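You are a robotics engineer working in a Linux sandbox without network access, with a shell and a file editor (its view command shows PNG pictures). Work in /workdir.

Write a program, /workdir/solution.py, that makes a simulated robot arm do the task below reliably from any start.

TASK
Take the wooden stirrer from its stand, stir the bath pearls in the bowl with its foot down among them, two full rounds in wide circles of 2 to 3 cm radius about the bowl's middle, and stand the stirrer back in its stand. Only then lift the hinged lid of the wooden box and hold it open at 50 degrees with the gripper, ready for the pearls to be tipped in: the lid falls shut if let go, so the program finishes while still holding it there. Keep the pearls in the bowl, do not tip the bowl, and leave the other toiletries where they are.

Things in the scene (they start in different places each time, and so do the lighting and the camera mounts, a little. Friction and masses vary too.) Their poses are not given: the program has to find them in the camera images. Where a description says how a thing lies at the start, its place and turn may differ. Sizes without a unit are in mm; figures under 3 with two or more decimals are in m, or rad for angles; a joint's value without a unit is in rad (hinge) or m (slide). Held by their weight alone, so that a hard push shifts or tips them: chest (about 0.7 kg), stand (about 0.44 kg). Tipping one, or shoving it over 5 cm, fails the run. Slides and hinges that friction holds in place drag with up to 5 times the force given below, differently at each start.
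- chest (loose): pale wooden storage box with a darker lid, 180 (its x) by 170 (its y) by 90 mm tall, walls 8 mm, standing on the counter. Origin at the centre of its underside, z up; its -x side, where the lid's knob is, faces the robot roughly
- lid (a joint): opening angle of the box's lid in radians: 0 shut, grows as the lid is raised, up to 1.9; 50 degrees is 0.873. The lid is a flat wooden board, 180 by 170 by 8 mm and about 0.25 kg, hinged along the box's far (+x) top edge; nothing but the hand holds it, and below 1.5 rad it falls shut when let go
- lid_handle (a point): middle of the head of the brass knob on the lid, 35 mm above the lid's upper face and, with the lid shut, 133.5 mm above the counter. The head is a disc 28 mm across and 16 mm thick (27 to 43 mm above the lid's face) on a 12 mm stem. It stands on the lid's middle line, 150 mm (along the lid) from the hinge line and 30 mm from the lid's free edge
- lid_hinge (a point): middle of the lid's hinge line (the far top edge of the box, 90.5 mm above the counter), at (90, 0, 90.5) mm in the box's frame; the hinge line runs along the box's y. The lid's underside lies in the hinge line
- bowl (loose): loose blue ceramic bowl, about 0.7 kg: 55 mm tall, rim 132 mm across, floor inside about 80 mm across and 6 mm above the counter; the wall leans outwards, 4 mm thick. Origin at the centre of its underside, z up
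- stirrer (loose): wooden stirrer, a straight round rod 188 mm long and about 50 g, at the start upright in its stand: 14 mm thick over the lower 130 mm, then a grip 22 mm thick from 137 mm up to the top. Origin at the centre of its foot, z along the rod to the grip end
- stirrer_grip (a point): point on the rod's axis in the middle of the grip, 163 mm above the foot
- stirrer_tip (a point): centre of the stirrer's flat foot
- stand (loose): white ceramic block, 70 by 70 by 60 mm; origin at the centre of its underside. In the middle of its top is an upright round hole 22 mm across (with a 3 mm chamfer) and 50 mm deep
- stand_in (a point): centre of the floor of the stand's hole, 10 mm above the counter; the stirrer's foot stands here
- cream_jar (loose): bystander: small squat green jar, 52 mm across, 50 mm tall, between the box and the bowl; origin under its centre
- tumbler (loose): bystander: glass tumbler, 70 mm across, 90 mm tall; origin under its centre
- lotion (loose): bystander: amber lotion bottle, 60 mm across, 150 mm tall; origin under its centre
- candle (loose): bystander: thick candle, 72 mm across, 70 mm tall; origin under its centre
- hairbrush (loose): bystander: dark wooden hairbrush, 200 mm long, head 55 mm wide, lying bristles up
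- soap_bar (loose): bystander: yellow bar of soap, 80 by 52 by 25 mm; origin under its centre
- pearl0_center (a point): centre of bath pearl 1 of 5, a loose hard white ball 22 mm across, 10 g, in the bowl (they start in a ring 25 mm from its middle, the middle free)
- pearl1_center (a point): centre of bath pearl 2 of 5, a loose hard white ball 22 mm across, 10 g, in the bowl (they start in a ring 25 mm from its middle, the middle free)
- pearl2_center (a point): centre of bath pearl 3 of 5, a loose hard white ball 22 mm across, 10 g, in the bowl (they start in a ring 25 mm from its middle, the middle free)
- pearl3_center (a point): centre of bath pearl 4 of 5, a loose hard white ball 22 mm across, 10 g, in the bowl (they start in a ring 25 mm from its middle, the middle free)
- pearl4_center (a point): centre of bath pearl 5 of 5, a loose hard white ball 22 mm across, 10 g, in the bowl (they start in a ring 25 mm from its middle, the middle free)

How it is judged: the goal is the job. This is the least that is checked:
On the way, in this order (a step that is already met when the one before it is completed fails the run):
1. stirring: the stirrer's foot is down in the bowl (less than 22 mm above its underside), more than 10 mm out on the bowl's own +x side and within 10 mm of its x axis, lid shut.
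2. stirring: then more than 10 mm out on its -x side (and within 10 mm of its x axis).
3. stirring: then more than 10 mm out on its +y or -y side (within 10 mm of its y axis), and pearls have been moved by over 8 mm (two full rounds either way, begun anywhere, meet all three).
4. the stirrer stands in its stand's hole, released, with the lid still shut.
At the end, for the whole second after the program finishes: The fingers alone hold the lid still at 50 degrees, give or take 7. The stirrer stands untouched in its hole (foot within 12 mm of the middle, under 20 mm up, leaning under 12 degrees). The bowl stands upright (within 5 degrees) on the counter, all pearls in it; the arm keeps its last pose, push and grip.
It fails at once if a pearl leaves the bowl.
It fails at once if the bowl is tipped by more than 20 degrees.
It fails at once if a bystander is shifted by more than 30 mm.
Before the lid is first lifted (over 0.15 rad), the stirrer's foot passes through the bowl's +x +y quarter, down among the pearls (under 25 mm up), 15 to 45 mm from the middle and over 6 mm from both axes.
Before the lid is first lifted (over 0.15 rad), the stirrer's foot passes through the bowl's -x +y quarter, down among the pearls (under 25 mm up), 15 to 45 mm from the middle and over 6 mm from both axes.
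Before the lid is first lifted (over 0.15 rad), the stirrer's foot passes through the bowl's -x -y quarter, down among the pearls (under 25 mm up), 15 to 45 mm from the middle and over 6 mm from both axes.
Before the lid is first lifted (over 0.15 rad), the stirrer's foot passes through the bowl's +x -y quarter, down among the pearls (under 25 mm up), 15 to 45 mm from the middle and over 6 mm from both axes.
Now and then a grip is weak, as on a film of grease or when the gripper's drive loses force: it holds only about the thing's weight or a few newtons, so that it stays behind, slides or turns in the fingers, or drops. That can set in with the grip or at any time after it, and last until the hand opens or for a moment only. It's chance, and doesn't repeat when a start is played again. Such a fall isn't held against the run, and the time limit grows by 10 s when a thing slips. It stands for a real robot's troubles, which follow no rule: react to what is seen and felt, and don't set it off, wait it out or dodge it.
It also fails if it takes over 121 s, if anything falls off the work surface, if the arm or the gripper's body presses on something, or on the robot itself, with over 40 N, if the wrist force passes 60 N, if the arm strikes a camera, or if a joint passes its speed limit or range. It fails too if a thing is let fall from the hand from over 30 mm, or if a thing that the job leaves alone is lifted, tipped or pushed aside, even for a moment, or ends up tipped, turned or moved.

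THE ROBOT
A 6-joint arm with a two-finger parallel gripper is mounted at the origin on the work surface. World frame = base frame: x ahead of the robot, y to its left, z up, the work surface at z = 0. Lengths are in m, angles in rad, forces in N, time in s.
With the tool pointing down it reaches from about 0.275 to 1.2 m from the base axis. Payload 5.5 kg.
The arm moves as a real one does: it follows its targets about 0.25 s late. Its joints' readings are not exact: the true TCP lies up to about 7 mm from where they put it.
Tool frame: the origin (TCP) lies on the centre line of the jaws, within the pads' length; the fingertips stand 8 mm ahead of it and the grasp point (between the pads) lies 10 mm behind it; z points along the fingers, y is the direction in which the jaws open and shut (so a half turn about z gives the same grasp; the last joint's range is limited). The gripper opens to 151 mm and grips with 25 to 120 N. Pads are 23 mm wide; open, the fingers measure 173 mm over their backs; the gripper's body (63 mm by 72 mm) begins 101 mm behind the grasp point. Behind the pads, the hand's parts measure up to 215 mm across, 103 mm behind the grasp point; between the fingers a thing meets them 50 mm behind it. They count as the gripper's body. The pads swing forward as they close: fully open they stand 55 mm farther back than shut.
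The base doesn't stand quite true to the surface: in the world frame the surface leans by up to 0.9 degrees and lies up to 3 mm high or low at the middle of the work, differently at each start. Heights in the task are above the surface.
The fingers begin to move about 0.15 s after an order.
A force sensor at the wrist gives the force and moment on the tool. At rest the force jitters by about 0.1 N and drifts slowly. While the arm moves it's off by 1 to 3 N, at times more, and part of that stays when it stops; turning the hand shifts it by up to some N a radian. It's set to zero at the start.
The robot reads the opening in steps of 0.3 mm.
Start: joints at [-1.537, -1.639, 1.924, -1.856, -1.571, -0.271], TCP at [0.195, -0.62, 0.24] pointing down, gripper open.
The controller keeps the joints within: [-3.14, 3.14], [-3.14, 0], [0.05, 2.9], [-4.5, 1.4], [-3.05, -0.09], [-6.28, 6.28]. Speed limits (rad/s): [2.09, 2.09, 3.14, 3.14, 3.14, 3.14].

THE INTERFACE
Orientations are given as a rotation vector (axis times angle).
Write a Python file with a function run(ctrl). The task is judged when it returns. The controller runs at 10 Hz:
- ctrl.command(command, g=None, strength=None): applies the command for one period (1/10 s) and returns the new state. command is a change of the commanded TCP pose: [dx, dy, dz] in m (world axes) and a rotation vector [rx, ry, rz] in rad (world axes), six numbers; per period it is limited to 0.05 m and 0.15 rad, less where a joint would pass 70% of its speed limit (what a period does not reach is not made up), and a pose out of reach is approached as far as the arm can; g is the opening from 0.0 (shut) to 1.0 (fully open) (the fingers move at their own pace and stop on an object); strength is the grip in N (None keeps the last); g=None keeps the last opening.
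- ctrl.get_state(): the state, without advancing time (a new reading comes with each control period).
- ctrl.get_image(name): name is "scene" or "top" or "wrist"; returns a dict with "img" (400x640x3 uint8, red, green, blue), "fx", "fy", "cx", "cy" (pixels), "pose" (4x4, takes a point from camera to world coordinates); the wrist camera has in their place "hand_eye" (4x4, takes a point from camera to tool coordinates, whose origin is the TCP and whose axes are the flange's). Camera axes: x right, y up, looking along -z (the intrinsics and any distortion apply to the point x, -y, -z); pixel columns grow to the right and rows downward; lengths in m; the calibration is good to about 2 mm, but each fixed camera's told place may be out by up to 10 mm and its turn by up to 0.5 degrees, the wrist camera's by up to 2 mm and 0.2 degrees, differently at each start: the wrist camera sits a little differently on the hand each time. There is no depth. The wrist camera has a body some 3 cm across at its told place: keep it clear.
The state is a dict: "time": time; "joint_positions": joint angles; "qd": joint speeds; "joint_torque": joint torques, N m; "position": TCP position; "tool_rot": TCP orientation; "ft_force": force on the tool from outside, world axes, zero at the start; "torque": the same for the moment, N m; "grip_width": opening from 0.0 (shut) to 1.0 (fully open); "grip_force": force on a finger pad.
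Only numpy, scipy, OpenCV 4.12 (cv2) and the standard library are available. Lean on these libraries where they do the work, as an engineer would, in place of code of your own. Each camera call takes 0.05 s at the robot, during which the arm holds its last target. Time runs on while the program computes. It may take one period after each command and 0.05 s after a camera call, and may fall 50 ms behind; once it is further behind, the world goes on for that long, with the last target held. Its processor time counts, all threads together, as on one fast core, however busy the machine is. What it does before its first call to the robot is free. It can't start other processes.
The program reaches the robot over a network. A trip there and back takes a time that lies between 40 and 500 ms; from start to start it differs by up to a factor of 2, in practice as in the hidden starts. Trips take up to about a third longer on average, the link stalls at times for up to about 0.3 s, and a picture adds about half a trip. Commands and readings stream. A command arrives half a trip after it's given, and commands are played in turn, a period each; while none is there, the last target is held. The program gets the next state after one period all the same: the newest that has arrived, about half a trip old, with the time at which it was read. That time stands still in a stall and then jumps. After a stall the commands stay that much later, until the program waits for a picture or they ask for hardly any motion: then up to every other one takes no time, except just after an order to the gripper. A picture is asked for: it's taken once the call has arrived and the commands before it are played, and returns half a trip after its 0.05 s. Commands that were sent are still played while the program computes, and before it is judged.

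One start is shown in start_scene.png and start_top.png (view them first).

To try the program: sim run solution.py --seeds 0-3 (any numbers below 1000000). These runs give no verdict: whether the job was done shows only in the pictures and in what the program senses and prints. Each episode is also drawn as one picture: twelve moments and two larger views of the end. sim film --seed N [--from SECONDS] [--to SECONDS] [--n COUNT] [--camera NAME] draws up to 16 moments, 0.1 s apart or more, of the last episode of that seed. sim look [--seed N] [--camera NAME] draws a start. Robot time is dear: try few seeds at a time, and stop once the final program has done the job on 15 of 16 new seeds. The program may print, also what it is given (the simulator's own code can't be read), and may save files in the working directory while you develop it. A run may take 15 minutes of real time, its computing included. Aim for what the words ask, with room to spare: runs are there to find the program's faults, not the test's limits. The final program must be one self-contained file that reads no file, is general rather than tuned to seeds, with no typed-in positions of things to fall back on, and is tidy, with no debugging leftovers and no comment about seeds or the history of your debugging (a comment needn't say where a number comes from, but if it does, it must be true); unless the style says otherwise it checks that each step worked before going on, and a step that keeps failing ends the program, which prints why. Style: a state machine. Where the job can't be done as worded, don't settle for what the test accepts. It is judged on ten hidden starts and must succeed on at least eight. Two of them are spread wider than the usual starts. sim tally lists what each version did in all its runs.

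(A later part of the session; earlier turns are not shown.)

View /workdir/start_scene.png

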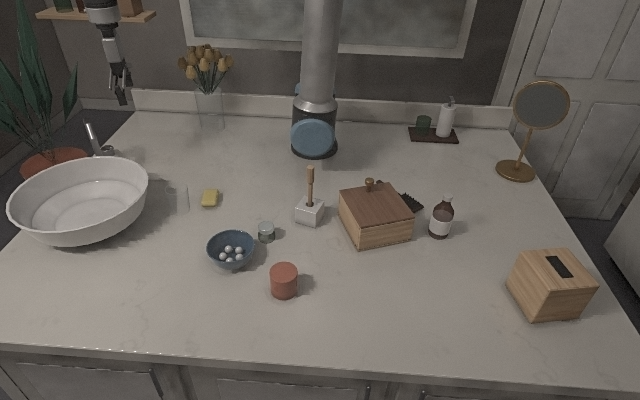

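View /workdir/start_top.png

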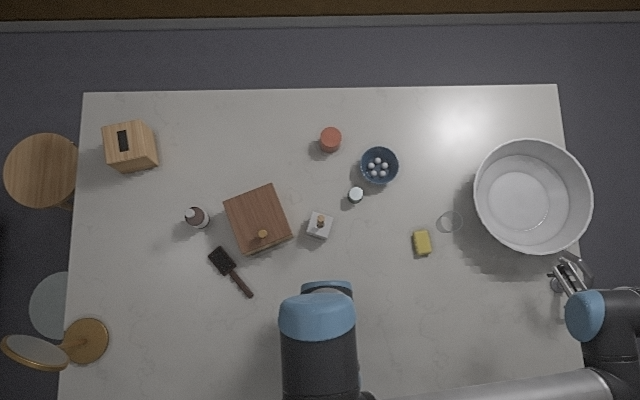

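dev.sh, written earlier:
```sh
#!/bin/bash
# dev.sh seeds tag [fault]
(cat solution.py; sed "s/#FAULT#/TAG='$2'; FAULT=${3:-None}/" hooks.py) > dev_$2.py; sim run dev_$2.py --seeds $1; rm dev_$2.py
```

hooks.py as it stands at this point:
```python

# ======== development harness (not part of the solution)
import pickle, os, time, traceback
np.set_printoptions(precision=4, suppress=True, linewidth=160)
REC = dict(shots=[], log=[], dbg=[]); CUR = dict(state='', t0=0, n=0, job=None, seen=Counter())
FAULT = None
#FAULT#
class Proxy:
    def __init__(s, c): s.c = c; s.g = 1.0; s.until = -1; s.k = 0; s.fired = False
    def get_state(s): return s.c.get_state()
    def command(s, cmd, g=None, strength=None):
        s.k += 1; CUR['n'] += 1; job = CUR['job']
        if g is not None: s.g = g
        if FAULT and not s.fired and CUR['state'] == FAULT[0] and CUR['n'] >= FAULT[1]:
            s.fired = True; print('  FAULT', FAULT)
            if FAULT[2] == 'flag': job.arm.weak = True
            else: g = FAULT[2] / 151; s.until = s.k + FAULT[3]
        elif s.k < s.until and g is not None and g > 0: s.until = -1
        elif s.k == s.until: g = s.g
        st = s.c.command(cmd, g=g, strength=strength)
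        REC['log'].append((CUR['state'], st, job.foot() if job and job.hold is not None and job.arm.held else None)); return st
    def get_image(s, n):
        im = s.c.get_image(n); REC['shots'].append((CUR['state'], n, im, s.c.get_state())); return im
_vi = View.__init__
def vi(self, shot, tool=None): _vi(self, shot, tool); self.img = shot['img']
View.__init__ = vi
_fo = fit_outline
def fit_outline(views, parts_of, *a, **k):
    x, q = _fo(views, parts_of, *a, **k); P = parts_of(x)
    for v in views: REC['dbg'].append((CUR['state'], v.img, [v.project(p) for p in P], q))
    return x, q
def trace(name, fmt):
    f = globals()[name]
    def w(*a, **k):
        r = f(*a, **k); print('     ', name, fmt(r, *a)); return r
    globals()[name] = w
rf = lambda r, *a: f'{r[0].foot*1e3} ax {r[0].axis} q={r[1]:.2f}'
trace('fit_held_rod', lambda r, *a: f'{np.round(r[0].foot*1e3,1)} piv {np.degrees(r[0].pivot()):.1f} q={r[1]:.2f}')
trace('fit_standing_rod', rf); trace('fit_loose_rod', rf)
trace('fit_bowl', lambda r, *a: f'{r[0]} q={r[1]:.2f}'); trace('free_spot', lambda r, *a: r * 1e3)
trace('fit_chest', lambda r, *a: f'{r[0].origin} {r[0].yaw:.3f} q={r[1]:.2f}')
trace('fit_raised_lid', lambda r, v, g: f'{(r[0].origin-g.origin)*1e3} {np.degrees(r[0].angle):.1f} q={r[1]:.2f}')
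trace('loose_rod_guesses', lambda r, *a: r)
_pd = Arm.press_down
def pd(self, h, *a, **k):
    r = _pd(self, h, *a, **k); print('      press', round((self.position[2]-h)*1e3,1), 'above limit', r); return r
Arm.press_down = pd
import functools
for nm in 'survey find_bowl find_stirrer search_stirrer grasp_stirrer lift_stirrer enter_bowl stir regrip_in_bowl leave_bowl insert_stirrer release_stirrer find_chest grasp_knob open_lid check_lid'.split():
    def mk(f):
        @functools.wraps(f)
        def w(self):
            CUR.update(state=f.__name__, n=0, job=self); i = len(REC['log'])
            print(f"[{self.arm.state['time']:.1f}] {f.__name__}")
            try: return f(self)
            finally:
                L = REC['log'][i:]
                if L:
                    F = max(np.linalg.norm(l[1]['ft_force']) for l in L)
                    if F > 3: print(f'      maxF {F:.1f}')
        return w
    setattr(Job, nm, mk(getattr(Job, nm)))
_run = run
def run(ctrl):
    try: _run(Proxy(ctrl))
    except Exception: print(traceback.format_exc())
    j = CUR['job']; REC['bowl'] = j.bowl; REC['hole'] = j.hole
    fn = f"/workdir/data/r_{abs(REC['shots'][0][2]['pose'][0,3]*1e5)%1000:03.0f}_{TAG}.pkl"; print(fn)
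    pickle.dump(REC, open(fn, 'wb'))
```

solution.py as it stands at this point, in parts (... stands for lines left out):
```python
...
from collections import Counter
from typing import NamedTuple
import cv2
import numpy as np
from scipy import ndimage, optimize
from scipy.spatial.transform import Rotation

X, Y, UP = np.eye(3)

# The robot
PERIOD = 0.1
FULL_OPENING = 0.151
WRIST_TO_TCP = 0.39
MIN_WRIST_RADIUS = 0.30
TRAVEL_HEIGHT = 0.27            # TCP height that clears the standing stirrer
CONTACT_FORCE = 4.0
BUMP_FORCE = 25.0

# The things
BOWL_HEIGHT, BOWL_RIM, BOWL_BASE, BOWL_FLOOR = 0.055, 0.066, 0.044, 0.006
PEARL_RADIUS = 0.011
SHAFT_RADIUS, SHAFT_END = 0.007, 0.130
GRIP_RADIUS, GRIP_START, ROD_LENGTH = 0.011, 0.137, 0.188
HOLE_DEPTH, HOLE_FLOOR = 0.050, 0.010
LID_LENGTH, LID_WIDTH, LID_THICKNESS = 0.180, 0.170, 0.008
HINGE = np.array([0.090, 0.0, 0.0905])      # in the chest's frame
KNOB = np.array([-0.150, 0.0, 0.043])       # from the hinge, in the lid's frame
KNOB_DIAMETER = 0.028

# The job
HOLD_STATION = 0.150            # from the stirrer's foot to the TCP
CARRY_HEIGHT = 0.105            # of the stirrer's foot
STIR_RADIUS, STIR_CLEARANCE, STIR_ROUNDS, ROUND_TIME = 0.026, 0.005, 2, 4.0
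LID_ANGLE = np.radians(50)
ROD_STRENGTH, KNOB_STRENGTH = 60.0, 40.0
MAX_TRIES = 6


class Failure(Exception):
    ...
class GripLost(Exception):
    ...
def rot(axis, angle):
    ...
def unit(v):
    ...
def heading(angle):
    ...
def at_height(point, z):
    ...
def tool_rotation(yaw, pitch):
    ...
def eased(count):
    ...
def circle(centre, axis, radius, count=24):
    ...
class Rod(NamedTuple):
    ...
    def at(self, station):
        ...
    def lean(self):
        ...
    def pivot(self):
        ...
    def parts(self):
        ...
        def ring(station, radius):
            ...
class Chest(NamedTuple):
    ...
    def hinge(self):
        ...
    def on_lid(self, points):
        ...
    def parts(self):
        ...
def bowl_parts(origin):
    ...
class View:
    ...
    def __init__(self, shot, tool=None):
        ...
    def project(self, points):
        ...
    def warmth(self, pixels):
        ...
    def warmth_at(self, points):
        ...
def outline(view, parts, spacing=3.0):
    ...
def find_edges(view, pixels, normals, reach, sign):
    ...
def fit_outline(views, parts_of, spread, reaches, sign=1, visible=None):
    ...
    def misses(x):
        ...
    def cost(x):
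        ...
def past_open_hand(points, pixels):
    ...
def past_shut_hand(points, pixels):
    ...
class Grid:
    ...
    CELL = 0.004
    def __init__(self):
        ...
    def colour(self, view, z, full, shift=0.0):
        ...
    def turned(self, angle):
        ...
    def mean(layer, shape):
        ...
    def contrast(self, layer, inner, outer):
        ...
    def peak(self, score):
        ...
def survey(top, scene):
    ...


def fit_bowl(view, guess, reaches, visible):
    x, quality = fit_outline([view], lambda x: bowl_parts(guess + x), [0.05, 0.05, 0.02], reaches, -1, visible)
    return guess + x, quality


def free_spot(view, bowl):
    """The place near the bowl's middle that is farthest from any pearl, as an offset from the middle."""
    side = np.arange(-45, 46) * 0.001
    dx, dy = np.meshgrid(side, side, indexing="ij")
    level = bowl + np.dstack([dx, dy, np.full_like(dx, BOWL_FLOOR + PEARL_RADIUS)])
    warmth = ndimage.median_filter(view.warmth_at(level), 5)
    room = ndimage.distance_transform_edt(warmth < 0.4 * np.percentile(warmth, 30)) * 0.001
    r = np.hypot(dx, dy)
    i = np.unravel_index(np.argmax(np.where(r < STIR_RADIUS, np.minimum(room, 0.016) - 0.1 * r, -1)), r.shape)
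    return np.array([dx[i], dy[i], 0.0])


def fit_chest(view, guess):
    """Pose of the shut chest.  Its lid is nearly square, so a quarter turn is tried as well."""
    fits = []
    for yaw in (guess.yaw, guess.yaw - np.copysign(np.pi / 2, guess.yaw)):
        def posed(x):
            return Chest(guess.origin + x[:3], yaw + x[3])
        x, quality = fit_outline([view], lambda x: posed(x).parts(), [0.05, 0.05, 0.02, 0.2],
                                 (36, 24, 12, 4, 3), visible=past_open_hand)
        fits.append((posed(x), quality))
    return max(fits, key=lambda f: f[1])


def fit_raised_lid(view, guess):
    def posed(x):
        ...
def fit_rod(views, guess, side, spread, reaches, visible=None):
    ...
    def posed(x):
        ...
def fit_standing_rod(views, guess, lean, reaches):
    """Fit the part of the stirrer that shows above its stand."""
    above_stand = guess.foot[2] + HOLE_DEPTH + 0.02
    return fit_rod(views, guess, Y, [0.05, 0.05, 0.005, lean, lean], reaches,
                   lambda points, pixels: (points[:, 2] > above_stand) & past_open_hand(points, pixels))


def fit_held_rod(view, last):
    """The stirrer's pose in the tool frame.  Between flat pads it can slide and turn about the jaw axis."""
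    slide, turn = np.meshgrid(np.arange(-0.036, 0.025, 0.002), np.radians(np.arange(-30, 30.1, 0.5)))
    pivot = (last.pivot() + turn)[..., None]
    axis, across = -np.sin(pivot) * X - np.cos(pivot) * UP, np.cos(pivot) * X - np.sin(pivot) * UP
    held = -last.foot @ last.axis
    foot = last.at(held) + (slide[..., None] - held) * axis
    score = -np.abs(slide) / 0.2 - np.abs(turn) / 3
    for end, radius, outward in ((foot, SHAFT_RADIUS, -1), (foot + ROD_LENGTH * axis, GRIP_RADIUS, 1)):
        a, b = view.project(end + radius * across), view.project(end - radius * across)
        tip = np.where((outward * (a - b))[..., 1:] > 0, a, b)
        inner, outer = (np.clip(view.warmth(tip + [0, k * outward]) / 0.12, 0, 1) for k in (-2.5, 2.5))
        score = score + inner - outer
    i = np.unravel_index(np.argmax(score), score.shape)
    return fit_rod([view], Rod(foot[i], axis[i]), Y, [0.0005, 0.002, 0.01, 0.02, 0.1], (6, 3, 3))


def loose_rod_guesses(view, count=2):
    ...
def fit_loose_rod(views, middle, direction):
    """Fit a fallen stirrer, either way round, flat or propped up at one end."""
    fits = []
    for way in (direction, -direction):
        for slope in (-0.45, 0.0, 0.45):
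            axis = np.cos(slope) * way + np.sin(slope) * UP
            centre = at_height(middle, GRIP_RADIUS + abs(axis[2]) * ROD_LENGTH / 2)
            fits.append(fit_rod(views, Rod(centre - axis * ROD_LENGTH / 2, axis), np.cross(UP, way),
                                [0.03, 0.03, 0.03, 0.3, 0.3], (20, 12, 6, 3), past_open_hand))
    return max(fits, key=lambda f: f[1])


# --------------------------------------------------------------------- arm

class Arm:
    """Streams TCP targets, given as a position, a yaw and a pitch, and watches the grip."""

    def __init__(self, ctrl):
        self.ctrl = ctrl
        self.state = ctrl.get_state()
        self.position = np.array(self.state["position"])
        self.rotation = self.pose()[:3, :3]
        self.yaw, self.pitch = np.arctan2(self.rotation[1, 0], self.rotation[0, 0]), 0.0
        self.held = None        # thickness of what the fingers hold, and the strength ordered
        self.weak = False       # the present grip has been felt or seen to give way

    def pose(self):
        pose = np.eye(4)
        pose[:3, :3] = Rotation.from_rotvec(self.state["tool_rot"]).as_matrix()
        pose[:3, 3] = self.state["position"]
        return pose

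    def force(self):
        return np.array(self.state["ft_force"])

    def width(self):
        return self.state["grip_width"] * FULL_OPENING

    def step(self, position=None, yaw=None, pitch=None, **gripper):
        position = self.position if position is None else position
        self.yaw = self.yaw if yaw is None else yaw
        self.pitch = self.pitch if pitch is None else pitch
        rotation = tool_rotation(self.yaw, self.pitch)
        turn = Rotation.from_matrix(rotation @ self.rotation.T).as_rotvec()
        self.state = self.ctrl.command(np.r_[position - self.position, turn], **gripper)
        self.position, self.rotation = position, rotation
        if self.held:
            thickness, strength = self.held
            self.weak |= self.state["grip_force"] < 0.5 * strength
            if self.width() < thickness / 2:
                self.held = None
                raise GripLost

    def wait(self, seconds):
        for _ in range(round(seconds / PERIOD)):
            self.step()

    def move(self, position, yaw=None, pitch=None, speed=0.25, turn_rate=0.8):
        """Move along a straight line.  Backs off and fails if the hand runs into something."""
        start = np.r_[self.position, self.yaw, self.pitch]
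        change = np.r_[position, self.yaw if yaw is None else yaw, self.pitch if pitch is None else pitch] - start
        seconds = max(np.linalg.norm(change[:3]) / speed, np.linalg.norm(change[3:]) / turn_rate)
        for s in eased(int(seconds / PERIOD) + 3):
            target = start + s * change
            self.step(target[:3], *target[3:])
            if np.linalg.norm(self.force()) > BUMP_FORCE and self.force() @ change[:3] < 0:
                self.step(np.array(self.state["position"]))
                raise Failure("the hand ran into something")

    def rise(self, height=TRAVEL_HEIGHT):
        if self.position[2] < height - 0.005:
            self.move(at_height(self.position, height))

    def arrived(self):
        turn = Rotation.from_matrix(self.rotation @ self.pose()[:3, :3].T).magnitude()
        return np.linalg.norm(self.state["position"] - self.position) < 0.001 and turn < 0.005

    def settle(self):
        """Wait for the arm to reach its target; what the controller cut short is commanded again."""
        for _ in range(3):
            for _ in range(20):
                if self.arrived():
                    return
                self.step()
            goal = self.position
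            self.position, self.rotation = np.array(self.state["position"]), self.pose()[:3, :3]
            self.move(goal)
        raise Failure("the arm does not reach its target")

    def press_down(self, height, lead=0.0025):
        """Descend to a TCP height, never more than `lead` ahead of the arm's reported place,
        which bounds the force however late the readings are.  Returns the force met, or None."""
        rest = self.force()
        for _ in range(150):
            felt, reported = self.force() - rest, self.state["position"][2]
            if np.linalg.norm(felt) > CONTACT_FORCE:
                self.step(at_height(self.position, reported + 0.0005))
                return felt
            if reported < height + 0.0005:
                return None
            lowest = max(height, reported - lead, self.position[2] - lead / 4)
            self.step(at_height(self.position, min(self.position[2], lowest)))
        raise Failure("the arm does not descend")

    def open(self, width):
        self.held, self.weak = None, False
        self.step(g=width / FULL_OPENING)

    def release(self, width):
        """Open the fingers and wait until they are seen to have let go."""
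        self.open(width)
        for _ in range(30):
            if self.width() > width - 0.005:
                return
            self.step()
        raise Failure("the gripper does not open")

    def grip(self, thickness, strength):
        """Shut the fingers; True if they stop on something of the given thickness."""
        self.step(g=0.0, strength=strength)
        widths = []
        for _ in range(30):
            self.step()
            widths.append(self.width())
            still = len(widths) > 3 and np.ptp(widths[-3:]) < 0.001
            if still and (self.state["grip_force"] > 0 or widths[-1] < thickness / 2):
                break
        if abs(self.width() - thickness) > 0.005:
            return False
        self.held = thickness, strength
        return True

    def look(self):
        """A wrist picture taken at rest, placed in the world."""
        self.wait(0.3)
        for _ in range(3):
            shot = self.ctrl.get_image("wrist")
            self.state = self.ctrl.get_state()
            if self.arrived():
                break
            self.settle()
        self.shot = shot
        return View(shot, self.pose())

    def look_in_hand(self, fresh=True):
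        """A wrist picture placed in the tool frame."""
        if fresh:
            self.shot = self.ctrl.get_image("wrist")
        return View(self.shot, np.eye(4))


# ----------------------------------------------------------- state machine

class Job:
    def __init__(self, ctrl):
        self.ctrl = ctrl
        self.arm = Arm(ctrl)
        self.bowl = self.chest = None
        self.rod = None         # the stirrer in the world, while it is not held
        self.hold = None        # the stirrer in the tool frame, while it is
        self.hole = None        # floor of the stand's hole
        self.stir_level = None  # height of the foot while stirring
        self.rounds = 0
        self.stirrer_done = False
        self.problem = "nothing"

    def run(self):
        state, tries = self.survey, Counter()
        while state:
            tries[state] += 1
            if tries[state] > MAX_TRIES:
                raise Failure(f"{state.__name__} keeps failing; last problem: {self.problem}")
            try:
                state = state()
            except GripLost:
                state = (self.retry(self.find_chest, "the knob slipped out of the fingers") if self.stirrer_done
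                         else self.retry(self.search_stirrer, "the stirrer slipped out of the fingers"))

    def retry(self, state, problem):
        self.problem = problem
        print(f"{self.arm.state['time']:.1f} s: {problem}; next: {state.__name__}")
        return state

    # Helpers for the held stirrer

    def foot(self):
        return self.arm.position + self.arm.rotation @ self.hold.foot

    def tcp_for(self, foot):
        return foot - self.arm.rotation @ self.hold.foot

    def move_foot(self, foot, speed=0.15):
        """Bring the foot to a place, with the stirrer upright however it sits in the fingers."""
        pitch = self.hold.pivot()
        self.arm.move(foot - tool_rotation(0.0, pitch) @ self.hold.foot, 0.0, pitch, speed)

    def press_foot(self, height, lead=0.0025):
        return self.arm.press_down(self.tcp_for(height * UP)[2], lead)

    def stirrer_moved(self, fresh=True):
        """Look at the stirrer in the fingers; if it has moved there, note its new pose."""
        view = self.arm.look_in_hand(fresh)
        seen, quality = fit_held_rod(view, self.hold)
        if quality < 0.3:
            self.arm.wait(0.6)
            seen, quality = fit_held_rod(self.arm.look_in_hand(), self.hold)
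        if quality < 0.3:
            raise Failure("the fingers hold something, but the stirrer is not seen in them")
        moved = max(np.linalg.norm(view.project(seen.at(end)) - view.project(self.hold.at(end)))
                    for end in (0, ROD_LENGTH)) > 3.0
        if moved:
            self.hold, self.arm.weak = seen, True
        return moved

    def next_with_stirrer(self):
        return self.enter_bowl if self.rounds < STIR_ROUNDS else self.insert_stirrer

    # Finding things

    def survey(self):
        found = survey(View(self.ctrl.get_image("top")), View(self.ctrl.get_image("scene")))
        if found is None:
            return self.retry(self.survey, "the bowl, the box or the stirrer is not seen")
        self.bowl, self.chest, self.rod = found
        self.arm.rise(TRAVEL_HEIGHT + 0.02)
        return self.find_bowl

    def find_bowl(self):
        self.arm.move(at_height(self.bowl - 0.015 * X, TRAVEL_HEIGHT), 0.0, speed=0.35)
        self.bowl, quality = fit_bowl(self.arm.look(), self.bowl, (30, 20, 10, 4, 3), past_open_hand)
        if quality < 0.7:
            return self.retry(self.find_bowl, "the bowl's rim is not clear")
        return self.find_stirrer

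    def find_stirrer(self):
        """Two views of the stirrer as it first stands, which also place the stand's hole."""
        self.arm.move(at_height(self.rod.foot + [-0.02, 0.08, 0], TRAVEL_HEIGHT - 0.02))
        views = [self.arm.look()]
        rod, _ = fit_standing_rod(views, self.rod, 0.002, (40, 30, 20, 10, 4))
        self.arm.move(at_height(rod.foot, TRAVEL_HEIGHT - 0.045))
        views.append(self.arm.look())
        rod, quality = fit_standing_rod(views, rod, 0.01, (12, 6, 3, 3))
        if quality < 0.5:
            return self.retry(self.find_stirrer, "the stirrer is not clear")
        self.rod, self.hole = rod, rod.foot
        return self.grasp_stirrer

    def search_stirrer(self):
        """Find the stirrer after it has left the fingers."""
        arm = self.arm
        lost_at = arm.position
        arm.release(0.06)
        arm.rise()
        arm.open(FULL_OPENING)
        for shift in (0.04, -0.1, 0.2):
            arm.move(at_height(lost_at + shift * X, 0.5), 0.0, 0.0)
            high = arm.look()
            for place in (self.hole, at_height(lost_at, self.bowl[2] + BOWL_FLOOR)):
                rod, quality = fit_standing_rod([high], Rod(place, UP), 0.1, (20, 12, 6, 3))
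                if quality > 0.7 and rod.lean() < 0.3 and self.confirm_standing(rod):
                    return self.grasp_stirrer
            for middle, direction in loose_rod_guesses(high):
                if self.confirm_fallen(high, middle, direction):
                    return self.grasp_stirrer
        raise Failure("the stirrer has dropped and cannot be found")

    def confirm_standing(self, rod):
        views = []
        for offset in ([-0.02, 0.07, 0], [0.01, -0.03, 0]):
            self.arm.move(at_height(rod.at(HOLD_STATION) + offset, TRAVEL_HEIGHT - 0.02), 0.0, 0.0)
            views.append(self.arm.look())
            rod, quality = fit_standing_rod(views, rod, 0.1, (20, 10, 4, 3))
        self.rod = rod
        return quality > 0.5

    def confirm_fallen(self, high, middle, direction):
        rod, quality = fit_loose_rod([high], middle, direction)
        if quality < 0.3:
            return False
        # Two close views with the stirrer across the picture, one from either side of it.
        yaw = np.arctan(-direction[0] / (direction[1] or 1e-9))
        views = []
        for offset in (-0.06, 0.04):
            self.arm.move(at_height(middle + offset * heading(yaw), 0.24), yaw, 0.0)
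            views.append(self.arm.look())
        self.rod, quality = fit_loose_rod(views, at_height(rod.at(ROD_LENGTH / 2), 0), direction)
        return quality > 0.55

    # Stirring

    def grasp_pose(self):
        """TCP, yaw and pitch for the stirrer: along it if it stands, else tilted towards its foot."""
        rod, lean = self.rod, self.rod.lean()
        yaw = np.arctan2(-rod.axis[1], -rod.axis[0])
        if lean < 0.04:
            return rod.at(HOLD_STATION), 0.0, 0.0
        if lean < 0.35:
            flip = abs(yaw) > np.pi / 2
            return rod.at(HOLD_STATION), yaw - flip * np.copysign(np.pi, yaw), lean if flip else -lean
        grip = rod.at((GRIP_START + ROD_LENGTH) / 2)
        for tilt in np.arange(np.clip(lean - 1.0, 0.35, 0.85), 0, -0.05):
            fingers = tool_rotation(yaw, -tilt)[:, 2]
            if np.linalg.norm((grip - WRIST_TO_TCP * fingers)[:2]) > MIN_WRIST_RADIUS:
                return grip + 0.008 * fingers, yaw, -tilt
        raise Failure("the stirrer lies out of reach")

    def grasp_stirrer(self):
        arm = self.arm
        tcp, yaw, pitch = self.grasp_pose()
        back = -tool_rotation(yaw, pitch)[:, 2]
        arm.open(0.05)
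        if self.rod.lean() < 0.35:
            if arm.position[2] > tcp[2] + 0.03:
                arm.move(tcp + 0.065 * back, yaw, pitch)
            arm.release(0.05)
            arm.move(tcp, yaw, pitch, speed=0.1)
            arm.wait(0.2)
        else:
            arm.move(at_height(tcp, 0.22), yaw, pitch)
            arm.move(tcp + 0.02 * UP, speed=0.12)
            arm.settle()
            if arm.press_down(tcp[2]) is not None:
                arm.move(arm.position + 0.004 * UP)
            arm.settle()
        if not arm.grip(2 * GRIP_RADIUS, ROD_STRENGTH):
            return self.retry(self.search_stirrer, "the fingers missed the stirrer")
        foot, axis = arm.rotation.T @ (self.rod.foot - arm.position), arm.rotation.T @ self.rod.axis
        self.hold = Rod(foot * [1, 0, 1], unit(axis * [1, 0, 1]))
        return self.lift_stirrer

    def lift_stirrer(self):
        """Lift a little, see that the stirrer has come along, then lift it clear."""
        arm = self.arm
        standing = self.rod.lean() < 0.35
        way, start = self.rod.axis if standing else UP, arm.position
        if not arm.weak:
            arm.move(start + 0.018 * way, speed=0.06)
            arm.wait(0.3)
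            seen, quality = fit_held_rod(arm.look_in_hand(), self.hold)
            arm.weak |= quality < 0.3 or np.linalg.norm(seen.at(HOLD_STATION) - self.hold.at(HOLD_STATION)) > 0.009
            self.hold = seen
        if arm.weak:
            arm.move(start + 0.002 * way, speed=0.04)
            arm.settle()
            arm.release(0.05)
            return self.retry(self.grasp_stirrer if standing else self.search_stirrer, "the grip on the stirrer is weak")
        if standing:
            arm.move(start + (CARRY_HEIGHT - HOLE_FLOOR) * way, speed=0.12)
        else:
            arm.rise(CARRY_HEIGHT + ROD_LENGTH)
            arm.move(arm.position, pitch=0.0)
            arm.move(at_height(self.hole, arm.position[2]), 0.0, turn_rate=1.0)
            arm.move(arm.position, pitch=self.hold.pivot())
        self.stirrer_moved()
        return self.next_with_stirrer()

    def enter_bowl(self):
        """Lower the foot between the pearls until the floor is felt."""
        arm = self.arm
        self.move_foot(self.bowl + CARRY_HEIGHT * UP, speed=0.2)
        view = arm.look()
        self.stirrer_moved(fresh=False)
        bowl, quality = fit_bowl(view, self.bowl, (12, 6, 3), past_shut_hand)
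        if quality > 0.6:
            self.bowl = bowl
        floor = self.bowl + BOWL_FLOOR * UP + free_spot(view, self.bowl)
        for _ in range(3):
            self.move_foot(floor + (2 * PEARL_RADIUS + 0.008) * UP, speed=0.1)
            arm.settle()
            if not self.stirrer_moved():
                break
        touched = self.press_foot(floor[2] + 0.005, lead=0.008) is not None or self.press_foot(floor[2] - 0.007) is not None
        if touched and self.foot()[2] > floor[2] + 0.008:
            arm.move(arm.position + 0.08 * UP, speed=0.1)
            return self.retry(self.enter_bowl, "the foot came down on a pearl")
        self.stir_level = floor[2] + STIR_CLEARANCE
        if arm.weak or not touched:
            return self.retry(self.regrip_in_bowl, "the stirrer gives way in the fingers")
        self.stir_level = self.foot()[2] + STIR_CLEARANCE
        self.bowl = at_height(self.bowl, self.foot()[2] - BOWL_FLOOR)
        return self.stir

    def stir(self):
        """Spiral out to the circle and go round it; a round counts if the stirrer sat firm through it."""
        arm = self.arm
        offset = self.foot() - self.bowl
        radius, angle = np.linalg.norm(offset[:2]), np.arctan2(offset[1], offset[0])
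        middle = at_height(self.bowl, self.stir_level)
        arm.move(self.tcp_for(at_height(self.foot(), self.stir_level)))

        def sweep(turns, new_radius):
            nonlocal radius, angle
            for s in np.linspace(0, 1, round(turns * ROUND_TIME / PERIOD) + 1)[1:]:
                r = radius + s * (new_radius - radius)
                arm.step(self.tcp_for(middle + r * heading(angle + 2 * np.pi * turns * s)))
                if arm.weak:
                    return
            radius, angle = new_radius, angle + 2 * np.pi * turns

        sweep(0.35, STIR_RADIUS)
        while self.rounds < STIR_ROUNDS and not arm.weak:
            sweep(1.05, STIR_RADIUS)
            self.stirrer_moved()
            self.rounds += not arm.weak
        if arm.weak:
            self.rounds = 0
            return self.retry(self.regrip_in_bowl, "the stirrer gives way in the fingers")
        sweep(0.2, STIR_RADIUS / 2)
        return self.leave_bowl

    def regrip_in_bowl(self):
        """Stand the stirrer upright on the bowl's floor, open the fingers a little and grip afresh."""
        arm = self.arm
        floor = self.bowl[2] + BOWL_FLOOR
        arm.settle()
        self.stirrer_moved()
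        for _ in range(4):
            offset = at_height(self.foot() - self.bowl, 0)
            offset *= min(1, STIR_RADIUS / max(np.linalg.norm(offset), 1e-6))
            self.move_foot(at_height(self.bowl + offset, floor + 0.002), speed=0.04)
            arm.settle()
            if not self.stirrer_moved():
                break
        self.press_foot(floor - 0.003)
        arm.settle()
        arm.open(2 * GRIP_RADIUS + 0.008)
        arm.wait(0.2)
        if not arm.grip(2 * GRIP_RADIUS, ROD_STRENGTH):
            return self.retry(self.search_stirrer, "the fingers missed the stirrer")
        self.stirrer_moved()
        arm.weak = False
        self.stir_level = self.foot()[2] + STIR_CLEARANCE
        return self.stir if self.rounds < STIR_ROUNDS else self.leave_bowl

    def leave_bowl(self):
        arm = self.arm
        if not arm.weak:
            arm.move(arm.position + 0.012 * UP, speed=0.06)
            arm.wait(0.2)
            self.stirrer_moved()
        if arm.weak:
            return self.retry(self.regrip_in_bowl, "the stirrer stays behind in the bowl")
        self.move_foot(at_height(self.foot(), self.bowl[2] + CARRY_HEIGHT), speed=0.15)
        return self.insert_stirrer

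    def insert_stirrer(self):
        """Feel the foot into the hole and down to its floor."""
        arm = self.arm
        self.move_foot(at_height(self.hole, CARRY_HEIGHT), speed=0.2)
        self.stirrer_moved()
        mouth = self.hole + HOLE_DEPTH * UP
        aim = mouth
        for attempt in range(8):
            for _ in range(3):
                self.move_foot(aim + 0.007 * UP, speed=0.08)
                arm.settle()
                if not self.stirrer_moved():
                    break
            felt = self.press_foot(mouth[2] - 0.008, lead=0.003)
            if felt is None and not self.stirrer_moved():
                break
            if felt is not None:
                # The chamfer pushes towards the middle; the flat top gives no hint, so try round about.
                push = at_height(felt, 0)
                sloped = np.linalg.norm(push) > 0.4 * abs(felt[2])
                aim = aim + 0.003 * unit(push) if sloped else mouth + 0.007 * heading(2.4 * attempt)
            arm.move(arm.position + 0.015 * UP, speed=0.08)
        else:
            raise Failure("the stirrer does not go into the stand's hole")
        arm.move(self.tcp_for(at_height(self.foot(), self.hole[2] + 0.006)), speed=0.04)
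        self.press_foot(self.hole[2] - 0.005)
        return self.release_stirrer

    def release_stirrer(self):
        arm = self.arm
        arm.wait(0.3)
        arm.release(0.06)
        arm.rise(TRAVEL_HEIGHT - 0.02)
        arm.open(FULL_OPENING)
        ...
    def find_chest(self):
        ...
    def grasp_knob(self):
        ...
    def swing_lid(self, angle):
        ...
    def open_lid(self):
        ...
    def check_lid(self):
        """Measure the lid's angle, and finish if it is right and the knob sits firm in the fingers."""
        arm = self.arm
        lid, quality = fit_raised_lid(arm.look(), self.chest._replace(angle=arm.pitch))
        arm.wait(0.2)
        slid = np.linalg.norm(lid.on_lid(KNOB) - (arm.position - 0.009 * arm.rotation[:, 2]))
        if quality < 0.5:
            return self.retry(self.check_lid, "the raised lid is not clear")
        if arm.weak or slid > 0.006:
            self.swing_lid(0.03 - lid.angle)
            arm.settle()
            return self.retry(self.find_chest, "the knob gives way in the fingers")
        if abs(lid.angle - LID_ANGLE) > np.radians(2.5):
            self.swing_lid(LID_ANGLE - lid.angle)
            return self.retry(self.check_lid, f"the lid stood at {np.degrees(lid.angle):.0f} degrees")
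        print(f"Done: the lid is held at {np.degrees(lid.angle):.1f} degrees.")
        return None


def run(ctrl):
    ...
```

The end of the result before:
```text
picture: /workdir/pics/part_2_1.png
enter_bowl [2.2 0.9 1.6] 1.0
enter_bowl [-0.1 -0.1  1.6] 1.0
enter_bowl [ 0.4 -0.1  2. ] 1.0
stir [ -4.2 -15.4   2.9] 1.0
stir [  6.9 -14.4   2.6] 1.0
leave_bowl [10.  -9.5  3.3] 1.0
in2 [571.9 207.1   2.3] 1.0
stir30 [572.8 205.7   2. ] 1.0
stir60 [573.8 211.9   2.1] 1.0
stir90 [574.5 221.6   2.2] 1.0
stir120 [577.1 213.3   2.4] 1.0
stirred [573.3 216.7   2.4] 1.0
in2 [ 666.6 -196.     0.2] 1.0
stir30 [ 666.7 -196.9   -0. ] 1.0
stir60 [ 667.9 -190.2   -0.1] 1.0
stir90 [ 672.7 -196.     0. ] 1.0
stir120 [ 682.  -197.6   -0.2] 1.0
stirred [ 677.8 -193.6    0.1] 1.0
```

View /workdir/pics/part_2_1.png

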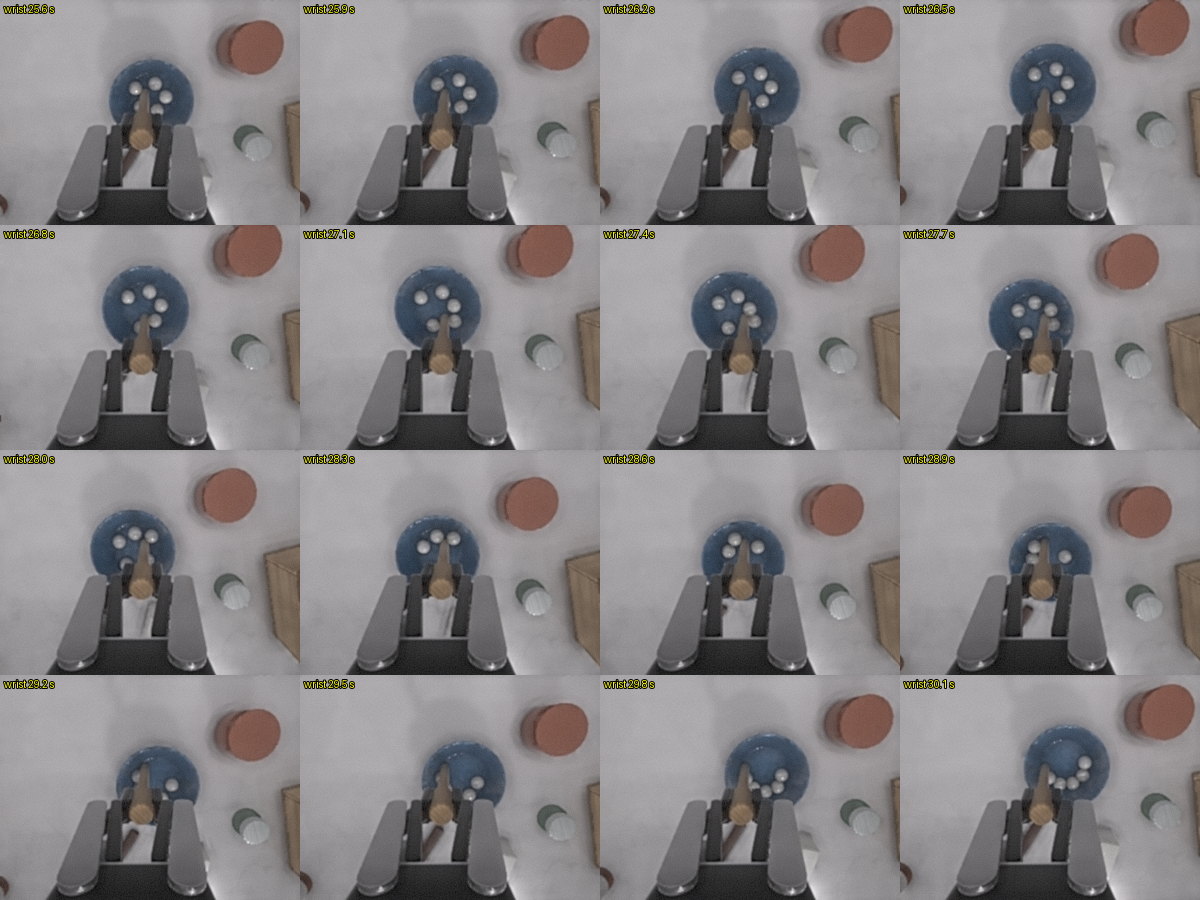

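```bash
cd /workdir; cat > ed.py <<'E'
def sub(s,a,b,new):
    i=s.index(a); j=s.index(b,i+1) if b else i+len(a); return s[:i]+new+s[j:]
def rep(s,a,new):
    assert s.count(a)==1,(s.count(a),a); return s.replace(a,new)
E
python3 - <<'E'
from ed import *
s=open('solution.py').read()
s=rep(s,"STIR_RADIUS, STIR_CLEARANCE, STIR_ROUNDS, ROUND_TIME = 0.026, 0.005, 2, 4.0",
"STIR_RADIUS = 0.029             # wide, so that pearls roll ahead of the foot rather than wedge beside it\nSTIR_CLEARANCE, STIR_ROUNDS, ROUND_TIME = 0.005, 2, 4.0")
s=sub(s,"def free_spot(","def fit_chest(",'''def way_between_pearls(view, bowl):
    """A free place to lower the foot, as an offset from the bowl's middle, and the bearing
    of the freest way from there out to the stirring circle."""
    side = np.arange(-45, 46) * 0.001
    offsets = np.dstack([*np.meshgrid(side, side, indexing="ij"), np.zeros((len(side), len(side)))])
    warmth = ndimage.median_filter(view.warmth_at(bowl + offsets + (BOWL_FLOOR + PEARL_RADIUS) * UP), 3)
    room = ndimage.distance_transform_edt(warmth < 0.4 * np.percentile(warmth, 30)) * 0.001
    r = np.linalg.norm(offsets, axis=2)
    i = np.unravel_index(np.argmax(np.where(r < 0.02, np.minimum(room, 0.014) - 0.1 * r, -1)), r.shape)

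    def freedom(bearing):
        path = np.linspace(offsets[i], STIR_RADIUS * heading(bearing), 20)[:, :2]
        return np.minimum(ndimage.map_coordinates(room, (path.T - side[0]) / 0.001, order=1), 0.012).mean()
    return offsets[i], max(np.radians(np.arange(0, 360, 4)), key=freedom)


''')
s=rep(s,"guess.foot[2] + HOLE_DEPTH + 0.02","guess.foot[2] + HOLE_DEPTH + 0.012")
s=sub(s,'''    slide, turn = np.meshgrid''','''    pivot = (''','''    foot_in_sight = abs(last.pivot()) < STEEP_HOLD      # without the foot, a turn cannot be told
    turns = np.radians(np.arange(-30, 30.1, 0.5)) if foot_in_sight else [0.0]
    slide, turn = np.meshgrid(np.arange(-0.036, 0.025, 0.002), turns)
''')
s=rep(s,"    return fit_rod([view], Rod(foot[i], axis[i]), Y, [0.0005, 0.002, 0.01, 0.02, 0.1], (6, 3, 3))",
"    spread = [0.0005, 0.002, 0.01, 0.02, 0.1 if foot_in_sight else 1e-4]\n    return fit_rod([view], Rod(foot[i], axis[i]), Y, spread, (6, 3, 3))")
s=rep(s,"CARRY_HEIGHT = 0.105 ","STEEP_HOLD = 0.7                # stirrer's angle to the fingers beyond which its foot is out of sight\nCARRY_HEIGHT = 0.105 ")
s=rep(s,"turn_rate=0.8","turn_rate=0.9")
s=rep(s,"speed=0.25, turn_rate=0.9):","speed=0.25):")
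s=rep(s,"np.linalg.norm(change[3:]) / turn_rate","np.linalg.norm(change[3:]) / TURN_RATE")
s=rep(s,"WRIST_TO_TCP = 0.39","TURN_RATE = 0.9\nWRIST_TO_TCP = 0.39")
s=rep(s,"        return np.linalg.norm(self.state[\"position\"] - self.position) < 0.001 and turn < 0.005",
"        near = np.linalg.norm(self.state[\"position\"] - self.position) < 0.002 and turn < 0.01\n        return near and np.abs(self.state[\"qd\"]).max() < 0.005")
s=rep(s,"        self.wait(0.3)\n        for _ in range(3):\n            shot","        self.wait(0.5)\n        for _ in range(3):\n            shot")
s=sub(s,"    def press_down(","    def open(",'''    def press_down(self, height, lead=0.003):
        """Descend to a TCP height, never more than `lead` ahead of the arm's reported place,
        which bounds the force however late the readings are.  Returns the force met, or None."""
        rest = self.force()
        for _ in range(150):
            felt, reported = self.force() - rest, self.state["position"][2]
            if np.linalg.norm(felt) > CONTACT_FORCE:
                self.step(at_height(self.position, reported + 0.0005))
                return felt
            if reported < height + 0.001:
                return None
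            lowest = max(height, reported - lead, self.position[2] - lead / 3)
            self.step(at_height(self.position, min(self.position[2], lowest)))
        raise Failure("the arm does not descend")

''')
s=sub(s,"    def press_foot(","    def stirrer_moved",'''    def press_foot(self, height):
        return self.arm.press_down(self.tcp_for(height * UP)[2])

    def hover_foot(self, foot):
        """Bring the foot to a place, following the stirrer for as long as it shifts in the fingers."""
        for _ in range(4):
            self.move_foot(foot, speed=0.08)
            self.arm.wait(0.2)
            if not self.stirrer_moved():
                return

''')
s=sub(s,"    def next_with_stirrer","    # Finding things","")
s=sub(s,"    def find_stirrer(","    def search_stirrer(",'''    def view_standing(self, rod, lean):
        """Fit a standing stirrer in two close views; True if it is seen well."""
        views = []
        for offset, height, reaches in (([-0.02, 0.08, 0], 0.25, (40, 30, 20, 10, 4)), ([0, 0, 0], 0.225, (12, 6, 3, 3))):
            self.arm.move(at_height(rod.at(HOLD_STATION) + offset, height), 0.0, 0.0)
            views.append(self.arm.look())
            rod, quality = fit_standing_rod(views, rod, lean, reaches)
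        if quality > 0.6:
            self.rod = rod
        return quality > 0.6

    def find_stirrer(self):
        """The stirrer as it first stands, which also places the stand's hole."""
        if not self.view_standing(Rod(at_height(self.rod.foot, self.bowl[2] + HOLE_FLOOR), UP), 0.01):
            return self.retry(self.find_stirrer, "the stirrer is not clear")
        self.hole = self.rod.at(HOLE_DEPTH) - HOLE_DEPTH * UP
        return self.grasp_stirrer

    def refind_stirrer(self):
        """The stirrer after it has been let go in its stand, where it may lean."""
        self.arm.rise(TRAVEL_HEIGHT - 0.02)
        self.arm.open(FULL_OPENING)
        seen = self.view_standing(Rod(self.hole, UP), 0.1)
        if not seen or np.linalg.norm(self.rod.foot - self.hole) > 0.012:
            return self.retry(self.search_stirrer, "the stirrer is not seen standing in its hole")
        self.stirrer_done = self.stirred
        return self.find_chest if self.stirred else self.grasp_stirrer

''')
s=sub(s,"    def search_stirrer(","    # Stirring",'''    def search_stirrer(self):
        """Find the stirrer after it has left the fingers."""
        arm = self.arm
        lost_at = arm.position
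        arm.release(0.06)
        arm.rise()
        arm.open(FULL_OPENING)
        for shift in (0.04, -0.1, 0.2):
            arm.move(at_height(lost_at + shift * X, 0.5), 0.0, 0.0, speed=0.35)
            high = arm.look()
            for middle, direction in loose_rod_guesses(high):
                rod, quality = fit_loose_rod([high], middle, direction)
                if quality > 0.6 and self.view_fallen(rod):
                    return self.grasp_stirrer
            if fit_standing_rod([high], Rod(self.hole, UP), 0.1, (20, 12, 6, 3))[1] > 0.6:
                return self.refind_stirrer
            rod, quality = fit_standing_rod([high], Rod(at_height(lost_at, self.bowl[2] + BOWL_FLOOR), UP), 0.1, (20, 12, 6, 3))
            if quality > 0.6 and rod.lean() < UPRIGHT and self.view_standing(rod, 0.1):
                return self.grasp_stirrer
        raise Failure("the stirrer has dropped and cannot be found")

    def view_fallen(self, rod):
        """Fit a fallen stirrer in two close views, one from either side; True if it is seen well."""
        yaw = np.arctan2(-rod.axis[1], -rod.axis[0])
        middle = rod.at(ROD_LENGTH / 2)
        views = []
        for offset in (-0.06, 0.06):
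            self.arm.move(at_height(middle + rot(UP, yaw) @ [-0.03, offset, 0], 0.24), yaw, 0.0)
            views.append(self.arm.look())
        self.rod, quality = fit_loose_rod(views, middle, heading(yaw))
        return quality > 0.6

''')
s=s.replace("lean < 0.35","lean < UPRIGHT").replace("lean() < 0.35","lean() < UPRIGHT")
s=rep(s,"STEEP_HOLD = 0.7 ","UPRIGHT = 0.3                   # greatest lean of a stirrer that still counts as standing\nSTEEP_HOLD = 0.7 ")
s=rep(s,"self.retry(self.grasp_stirrer if standing else self.search_stirrer,","self.retry(self.refind_stirrer if standing else self.search_stirrer,")
s=sub(s,"        if standing:\n            arm.move(start + (CARRY","    def regrip_in_bowl",'''        if standing:
            arm.move(start + (CARRY_HEIGHT - HOLE_FLOOR) * way, speed=0.15)
            return self.insert_stirrer if self.stirred else self.enter_bowl
        # Held aslant, it goes back to its stand, from where it can be taken properly.
        arm.rise(CARRY_HEIGHT + ROD_LENGTH)
        arm.move(at_height(self.hole, arm.position[2]), 0.0, 0.0)
        arm.move(arm.position, pitch=self.hold.pivot())
        return self.insert_stirrer

    def enter_bowl(self):
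        """Lower the foot between the pearls until the floor is felt."""
        arm = self.arm
        self.move_foot(self.bowl + CARRY_HEIGHT * UP, speed=0.2)
        view = arm.look()
        self.stirrer_moved(fresh=False)
        self.bowl, quality = fit_bowl(view, self.bowl, (24, 12, 6, 3), past_shut_hand)
        if quality < 0.6:
            return self.retry(self.enter_bowl, "the bowl's rim is not clear")
        offset, self.bearing = way_between_pearls(view, self.bowl)
        floor = self.bowl + BOWL_FLOOR * UP + offset
        self.move_foot(floor + 0.035 * UP)
        if self.stirrer_moved() or arm.weak:
            self.hover_foot(floor + 0.03 * UP)
        self.move_foot(floor + 0.004 * UP, speed=0.04)
        arm.settle()
        if self.press_foot(floor[2] - 0.007) is None or arm.weak:
            return self.retry(self.regrip_in_bowl, "the stirrer gives way in the fingers")
        return self.stir

    def stir(self):
        """From the floor, go out to the circle and round it, in stages.  After each the stirrer's seat
        in the fingers is checked, and the bowl, which wedged pearls can drag, is measured again."""
        arm = self.arm
        level = self.foot()[2] + STIR_CLEARANCE
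        self.move_foot(at_height(self.foot(), level))
        self.move_foot(at_height(self.bowl + STIR_RADIUS * heading(self.bearing), level), speed=0.03)
        swept, stage = 0.0, 2 * np.pi / 3
        for _ in range(12 * STIR_ROUNDS):
            start = self.foot() - self.bowl
            radius, self.bearing = np.linalg.norm(start[:2]), np.arctan2(start[1], start[0])
            for s in eased(round(ROUND_TIME * stage / (2 * np.pi) / PERIOD) + 2):
                r = radius + min(1, 3 * s) * (STIR_RADIUS - radius)
                arm.step(self.tcp_for(at_height(self.bowl + r * heading(self.bearing + s * stage), level)))
            view = arm.look()
            if self.stirrer_moved(fresh=False) or arm.weak:
                return self.retry(self.regrip_in_bowl, "the stirrer gives way in the fingers")
            bowl, quality = fit_bowl(view, self.bowl, (24, 12, 6, 3), past_shut_hand)
            if quality > 0.6:
                self.bowl = at_height(bowl, self.bowl[2])
            end = self.foot() - self.bowl
            swept += np.arctan2(np.cross(start, end)[2], start[:2] @ end[:2])
            left = 2 * np.pi * STIR_ROUNDS - swept
            if left <= 0:
                self.stirred = True
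                return self.leave_bowl
            stage = left + 0.3 if left < 2.6 else stage
        raise Failure("the stirrer does not get round the bowl")

''')
s=sub(s,"    def regrip_in_bowl","    def leave_bowl",'''    def regrip_in_bowl(self):
        """Stand the stirrer upright on the bowl's floor, ease the fingers open and grip afresh."""
        arm = self.arm
        floor = self.bowl[2] + BOWL_FLOOR
        self.stirrer_moved()
        offset = at_height(self.foot() - self.bowl, 0)
        self.bearing = np.arctan2(offset[1], offset[0])
        offset *= min(1, 0.024 / max(np.linalg.norm(offset), 1e-6))
        self.hover_foot(at_height(self.bowl + offset, floor + 0.002))
        self.press_foot(floor - 0.006)
        arm.wait(0.4)
        arm.open(2 * GRIP_RADIUS + 0.004)
        arm.wait(0.2)
        if not arm.grip(2 * GRIP_RADIUS, ROD_STRENGTH):
            return self.retry(self.search_stirrer, "the fingers missed the stirrer")
        self.stirrer_moved()
        arm.weak = False
        return self.leave_bowl if self.stirred else self.stir

''')
s=sub(s,"            for _ in range(3):\n                self.move_foot(aim","            if felt is None and",'''            self.hover_foot(aim + 0.005 * UP)
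            felt = self.press_foot(mouth[2] - 0.007)
''')
s=sub(s,"        arm.move(self.tcp_for(at_height(self.foot(), self.hole[2] + 0.006))","    # The lid",'''        arm.move(self.tcp_for(at_height(self.foot(), self.hole[2] + 0.005)), speed=0.04)
        arm.wait(0.2)
        self.press_foot(self.hole[2] - 0.005)
        arm.wait(0.3)
        arm.release(0.06)
        return self.refind_stirrer

''')
s=sub(s,"        self.stir_level = None","        self.problem =",'''        self.bearing = 0.0      # from the bowl's middle to where stirring begins
        self.stirred = False
        self.stirrer_done = False
''')
s=rep(s,"np.radians(2.5)","np.radians(3)")
open('solution.py','w').write(s)
h=open('hooks.py').read()
h=h.replace("trace('free_spot', lambda r, *a: r * 1e3)","trace('way_between_pearls', lambda r, *a: (r[0] * 1e3, round(np.degrees(r[1]))))").replace("release_stirrer","refind_stirrer")
h=h.replace("rf = lambda r, *a: f'{r[0].foot*1e3} ax {r[0].axis} q={r[1]:.2f}'","rf = lambda r, *a: f'{np.round(r[0].foot*1e3,1)} ax {np.round(r[0].axis,3)} q={r[1]:.2f}'")
h=h.replace("    try: _run(Proxy(ctrl))","    try: _run(Proxy(ctrl))").replace("        s.k += 1;","        if s.c.get_state()['time'] > 119.5: raise Failure('dev time')\n        s.k += 1;")
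open('hooks.py','w').write(h)
E
./dev.sh 0-1 b
```

```text
seed 0: ran (66.1 s, 0.17 s of it while the program computed)
  peaks (forces smoothed over 0.04 s; joint_speed as a share of its limit): {'wrist_N': 23.17, 'joint_speed': 0.38}
  printed:
    [0.0] survey
    [1.4] find_bowl
          fit_bowl [ 0.6215 -0.1954  0.0026] q=1.00
          maxF 4.4
    [4.4] find_stirrer
          fit_standing_rod [446.4 -59.    7.8] ax [ 0.004 -0.     1.   ] q=1.00
          fit_standing_rod [447.5 -57.   11.4] ax [ 0.005 -0.004  1.   ] q=1.00
    [8.4] grasp_stirrer
          maxF 7.4
    [10.9] lift_stirrer
          fit_held_rod [ -0.8  -0.8 150.1] piv -0.2 q=0.89
          maxF 7.6
    [13.0] enter_bowl
          fit_held_rod [  0.7  -0.5 150.7] piv 0.4 q=0.89
          fit_bowl [ 0.6214 -0.1962  0.0028] q=1.00
          way_between_pearls (array([3., 0., 0.]), 80)
          fit_held_rod [  0.7  -0.2 150.6] piv 0.4 q=0.92
          press 6.3 above limit [-0.6385  0.55    4.0095]
          maxF 7.2
    [20.0] stir
          fit_held_rod [  1.6  -0.8 150.5] piv 0.7 q=0.95
          fit_bowl [ 0.6172 -0.2011  0.0039] q=1.00
          fit_held_rod [  0.7  -0.7 150.8] piv 0.4 q=0.99
          fit_bowl [ 0.6208 -0.2163  0.0034] q=1.00
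          fit_held_rod [  0.6  -0.6 150.6] piv 0.3 q=0.98
          fit_bowl [ 0.6317 -0.2112  0.0037] q=1.00
          fit_held_rod [  0.9  -1.  150.7] piv 0.5 q=0.92
          fit_bowl [ 0.6253 -0.2198  0.004 ] q=1.00
          fit_held_rod [ -0.7  -0.6 150.2] piv -0.2 q=0.96
          fit_bowl [ 0.6382 -0.2216  0.0035] q=1.00
          fit_held_rod [  0.6  -0.6 150.6] piv 0.4 q=0.96
          fit_bowl [ 0.642  -0.2214  0.0036] q=1.00
          maxF 18.6
    [36.0] leave_bowl
          fit_held_rod [  0.5  -0.4 150.6] piv 0.3 q=0.93
    [38.0] insert_stirrer
          fit_held_rod [  0.   -0.7 150.9] piv 0.2 q=0.89
          fit_held_rod [  0.3  -0.6 151. ] piv 0.3 q=0.89
          press 0.0 above limit None
          fit_held_rod [ -0.4  -0.7 150.7] piv 0.0 q=0.90
          press 6.1 above limit [-0.4742  1.3737  7.7707]
          maxF 23.0
    [48.8] refind_stirrer
          fit_standing_rod [446.4 -61.2   8.9] ax [0.014 0.006 1.   ] q=1.00
          fit_standing_rod [448.9 -57.5  13.7] ax [ 0.007 -0.006  1.   ] q=1.00
          maxF 3.1
    [52.8] find_chest
          fit_chest [0.5001 0.2653 0.0073] -0.043 q=1.00
          maxF 3.1
    [56.1] grasp_knob
          maxF 11.1
    [59.0] open_lid
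          maxF 10.4
    [63.3] check_lid
          fit_raised_lid [ 4.9268 -0.2497  2.0241] 48.3 q=0.97
    Done: the lid is held at 48.3 degrees.
          maxF 3.0
    /workdir/data/r_777_b.pkl
seed 1: ran (65.45 s, 0.22 s of it while the program computed)
  peaks (forces smoothed over 0.04 s; joint_speed as a share of its limit): {'wrist_N': 22.82, 'joint_speed': 0.51}
  printed:
    [0.0] survey
    [1.4] find_bowl
          fit_bowl [ 0.6495  0.1591 -0.0009] q=1.00
          maxF 4.3
    [5.2] find_stirrer
          fit_standing_rod [493.1  94.2   5.9] ax [ 0.005 -0.003  1.   ] q=0.95
          fit_standing_rod [493.4  95.7  10.6] ax [ 0.011 -0.001  1.   ] q=0.93
    [8.7] grasp_stirrer
          maxF 7.3
    [11.2] lift_stirrer
          fit_held_rod [ -2.1  -1.1 151.1] piv -0.7 q=0.80
          maxF 7.5
    [13.3] enter_bowl
          fit_held_rod [ -0.7  -1.2 151.7] piv -0.2 q=0.94
          fit_bowl [ 0.6495  0.159  -0.0006] q=1.00
          way_between_pearls (array([3., 1., 0.]), 96)
          fit_held_rod [ -1.   -1.2 151.8] piv -0.3 q=0.95
          press 6.8 above limit [-0.7881 -0.2926  5.6834]
          maxF 8.9
    [19.8] stir
          fit_held_rod [ -1.   -1.7 151.5] piv -0.3 q=0.85
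          fit_bowl [0.6426 0.1554 0.0004] q=1.00
          fit_held_rod [ -0.8  -1.  151.1] piv -0.2 q=0.92
          fit_bowl [ 0.6456  0.1429 -0.0001] q=1.00
          fit_held_rod [  0.1  -1.2 151.7] piv 0.1 q=0.90
          fit_bowl [0.6408 0.1444 0.0008] q=1.00
          fit_held_rod [ -1.4  -1.1 151.1] piv -0.5 q=0.94
          fit_bowl [0.6322 0.1448 0.0004] q=1.00
          fit_held_rod [ -0.9  -0.9 150.9] piv -0.3 q=0.94
          fit_bowl [ 0.6316  0.145  -0.0002] q=1.00
          fit_held_rod [ -0.8  -1.3 151.6] piv -0.2 q=0.89
          fit_bowl [0.6317 0.1448 0.0008] q=1.00
          maxF 17.8
    [36.1] leave_bowl
          fit_held_rod [ -0.8  -1.5 151.7] piv -0.2 q=0.94
    [38.1] insert_stirrer
          fit_held_rod [ -1.4  -0.9 151.7] piv -0.4 q=0.90
          fit_held_rod [ -1.4  -0.9 151.6] piv -0.4 q=0.91
          press 0.0 above limit None
          fit_held_rod [ -2.5  -1.  151.2] piv -0.8 q=0.83
          press 5.0 above limit [-0.3695  0.1216  7.3538]
          maxF 23.4
    [48.8] refind_stirrer
          fit_standing_rod [493.7  93.4   7.1] ax [0.016 0.001 1.   ] q=0.97
          fit_standing_rod [494.6  94.   10.7] ax [0.012 0.003 1.   ] q=0.91
    [52.6] find_chest
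          fit_chest [ 0.5688 -0.1892  0.0021] 0.284 q=1.00
          maxF 3.2
    [55.5] grasp_knob
          maxF 9.0
    [58.5] open_lid
          maxF 9.2
    [62.8] check_lid
          fit_raised_lid [4.1463 1.7748 0.787 ] 48.6 q=0.96
    Done: the lid is held at 48.6 degrees.
    /workdir/data/r_386_b.pkl
seed 0 drawn, picture: /workdir/pics/film_9_0.png
seed 1 drawn, picture: /workdir/pics/film_9_1.png
2 run
```

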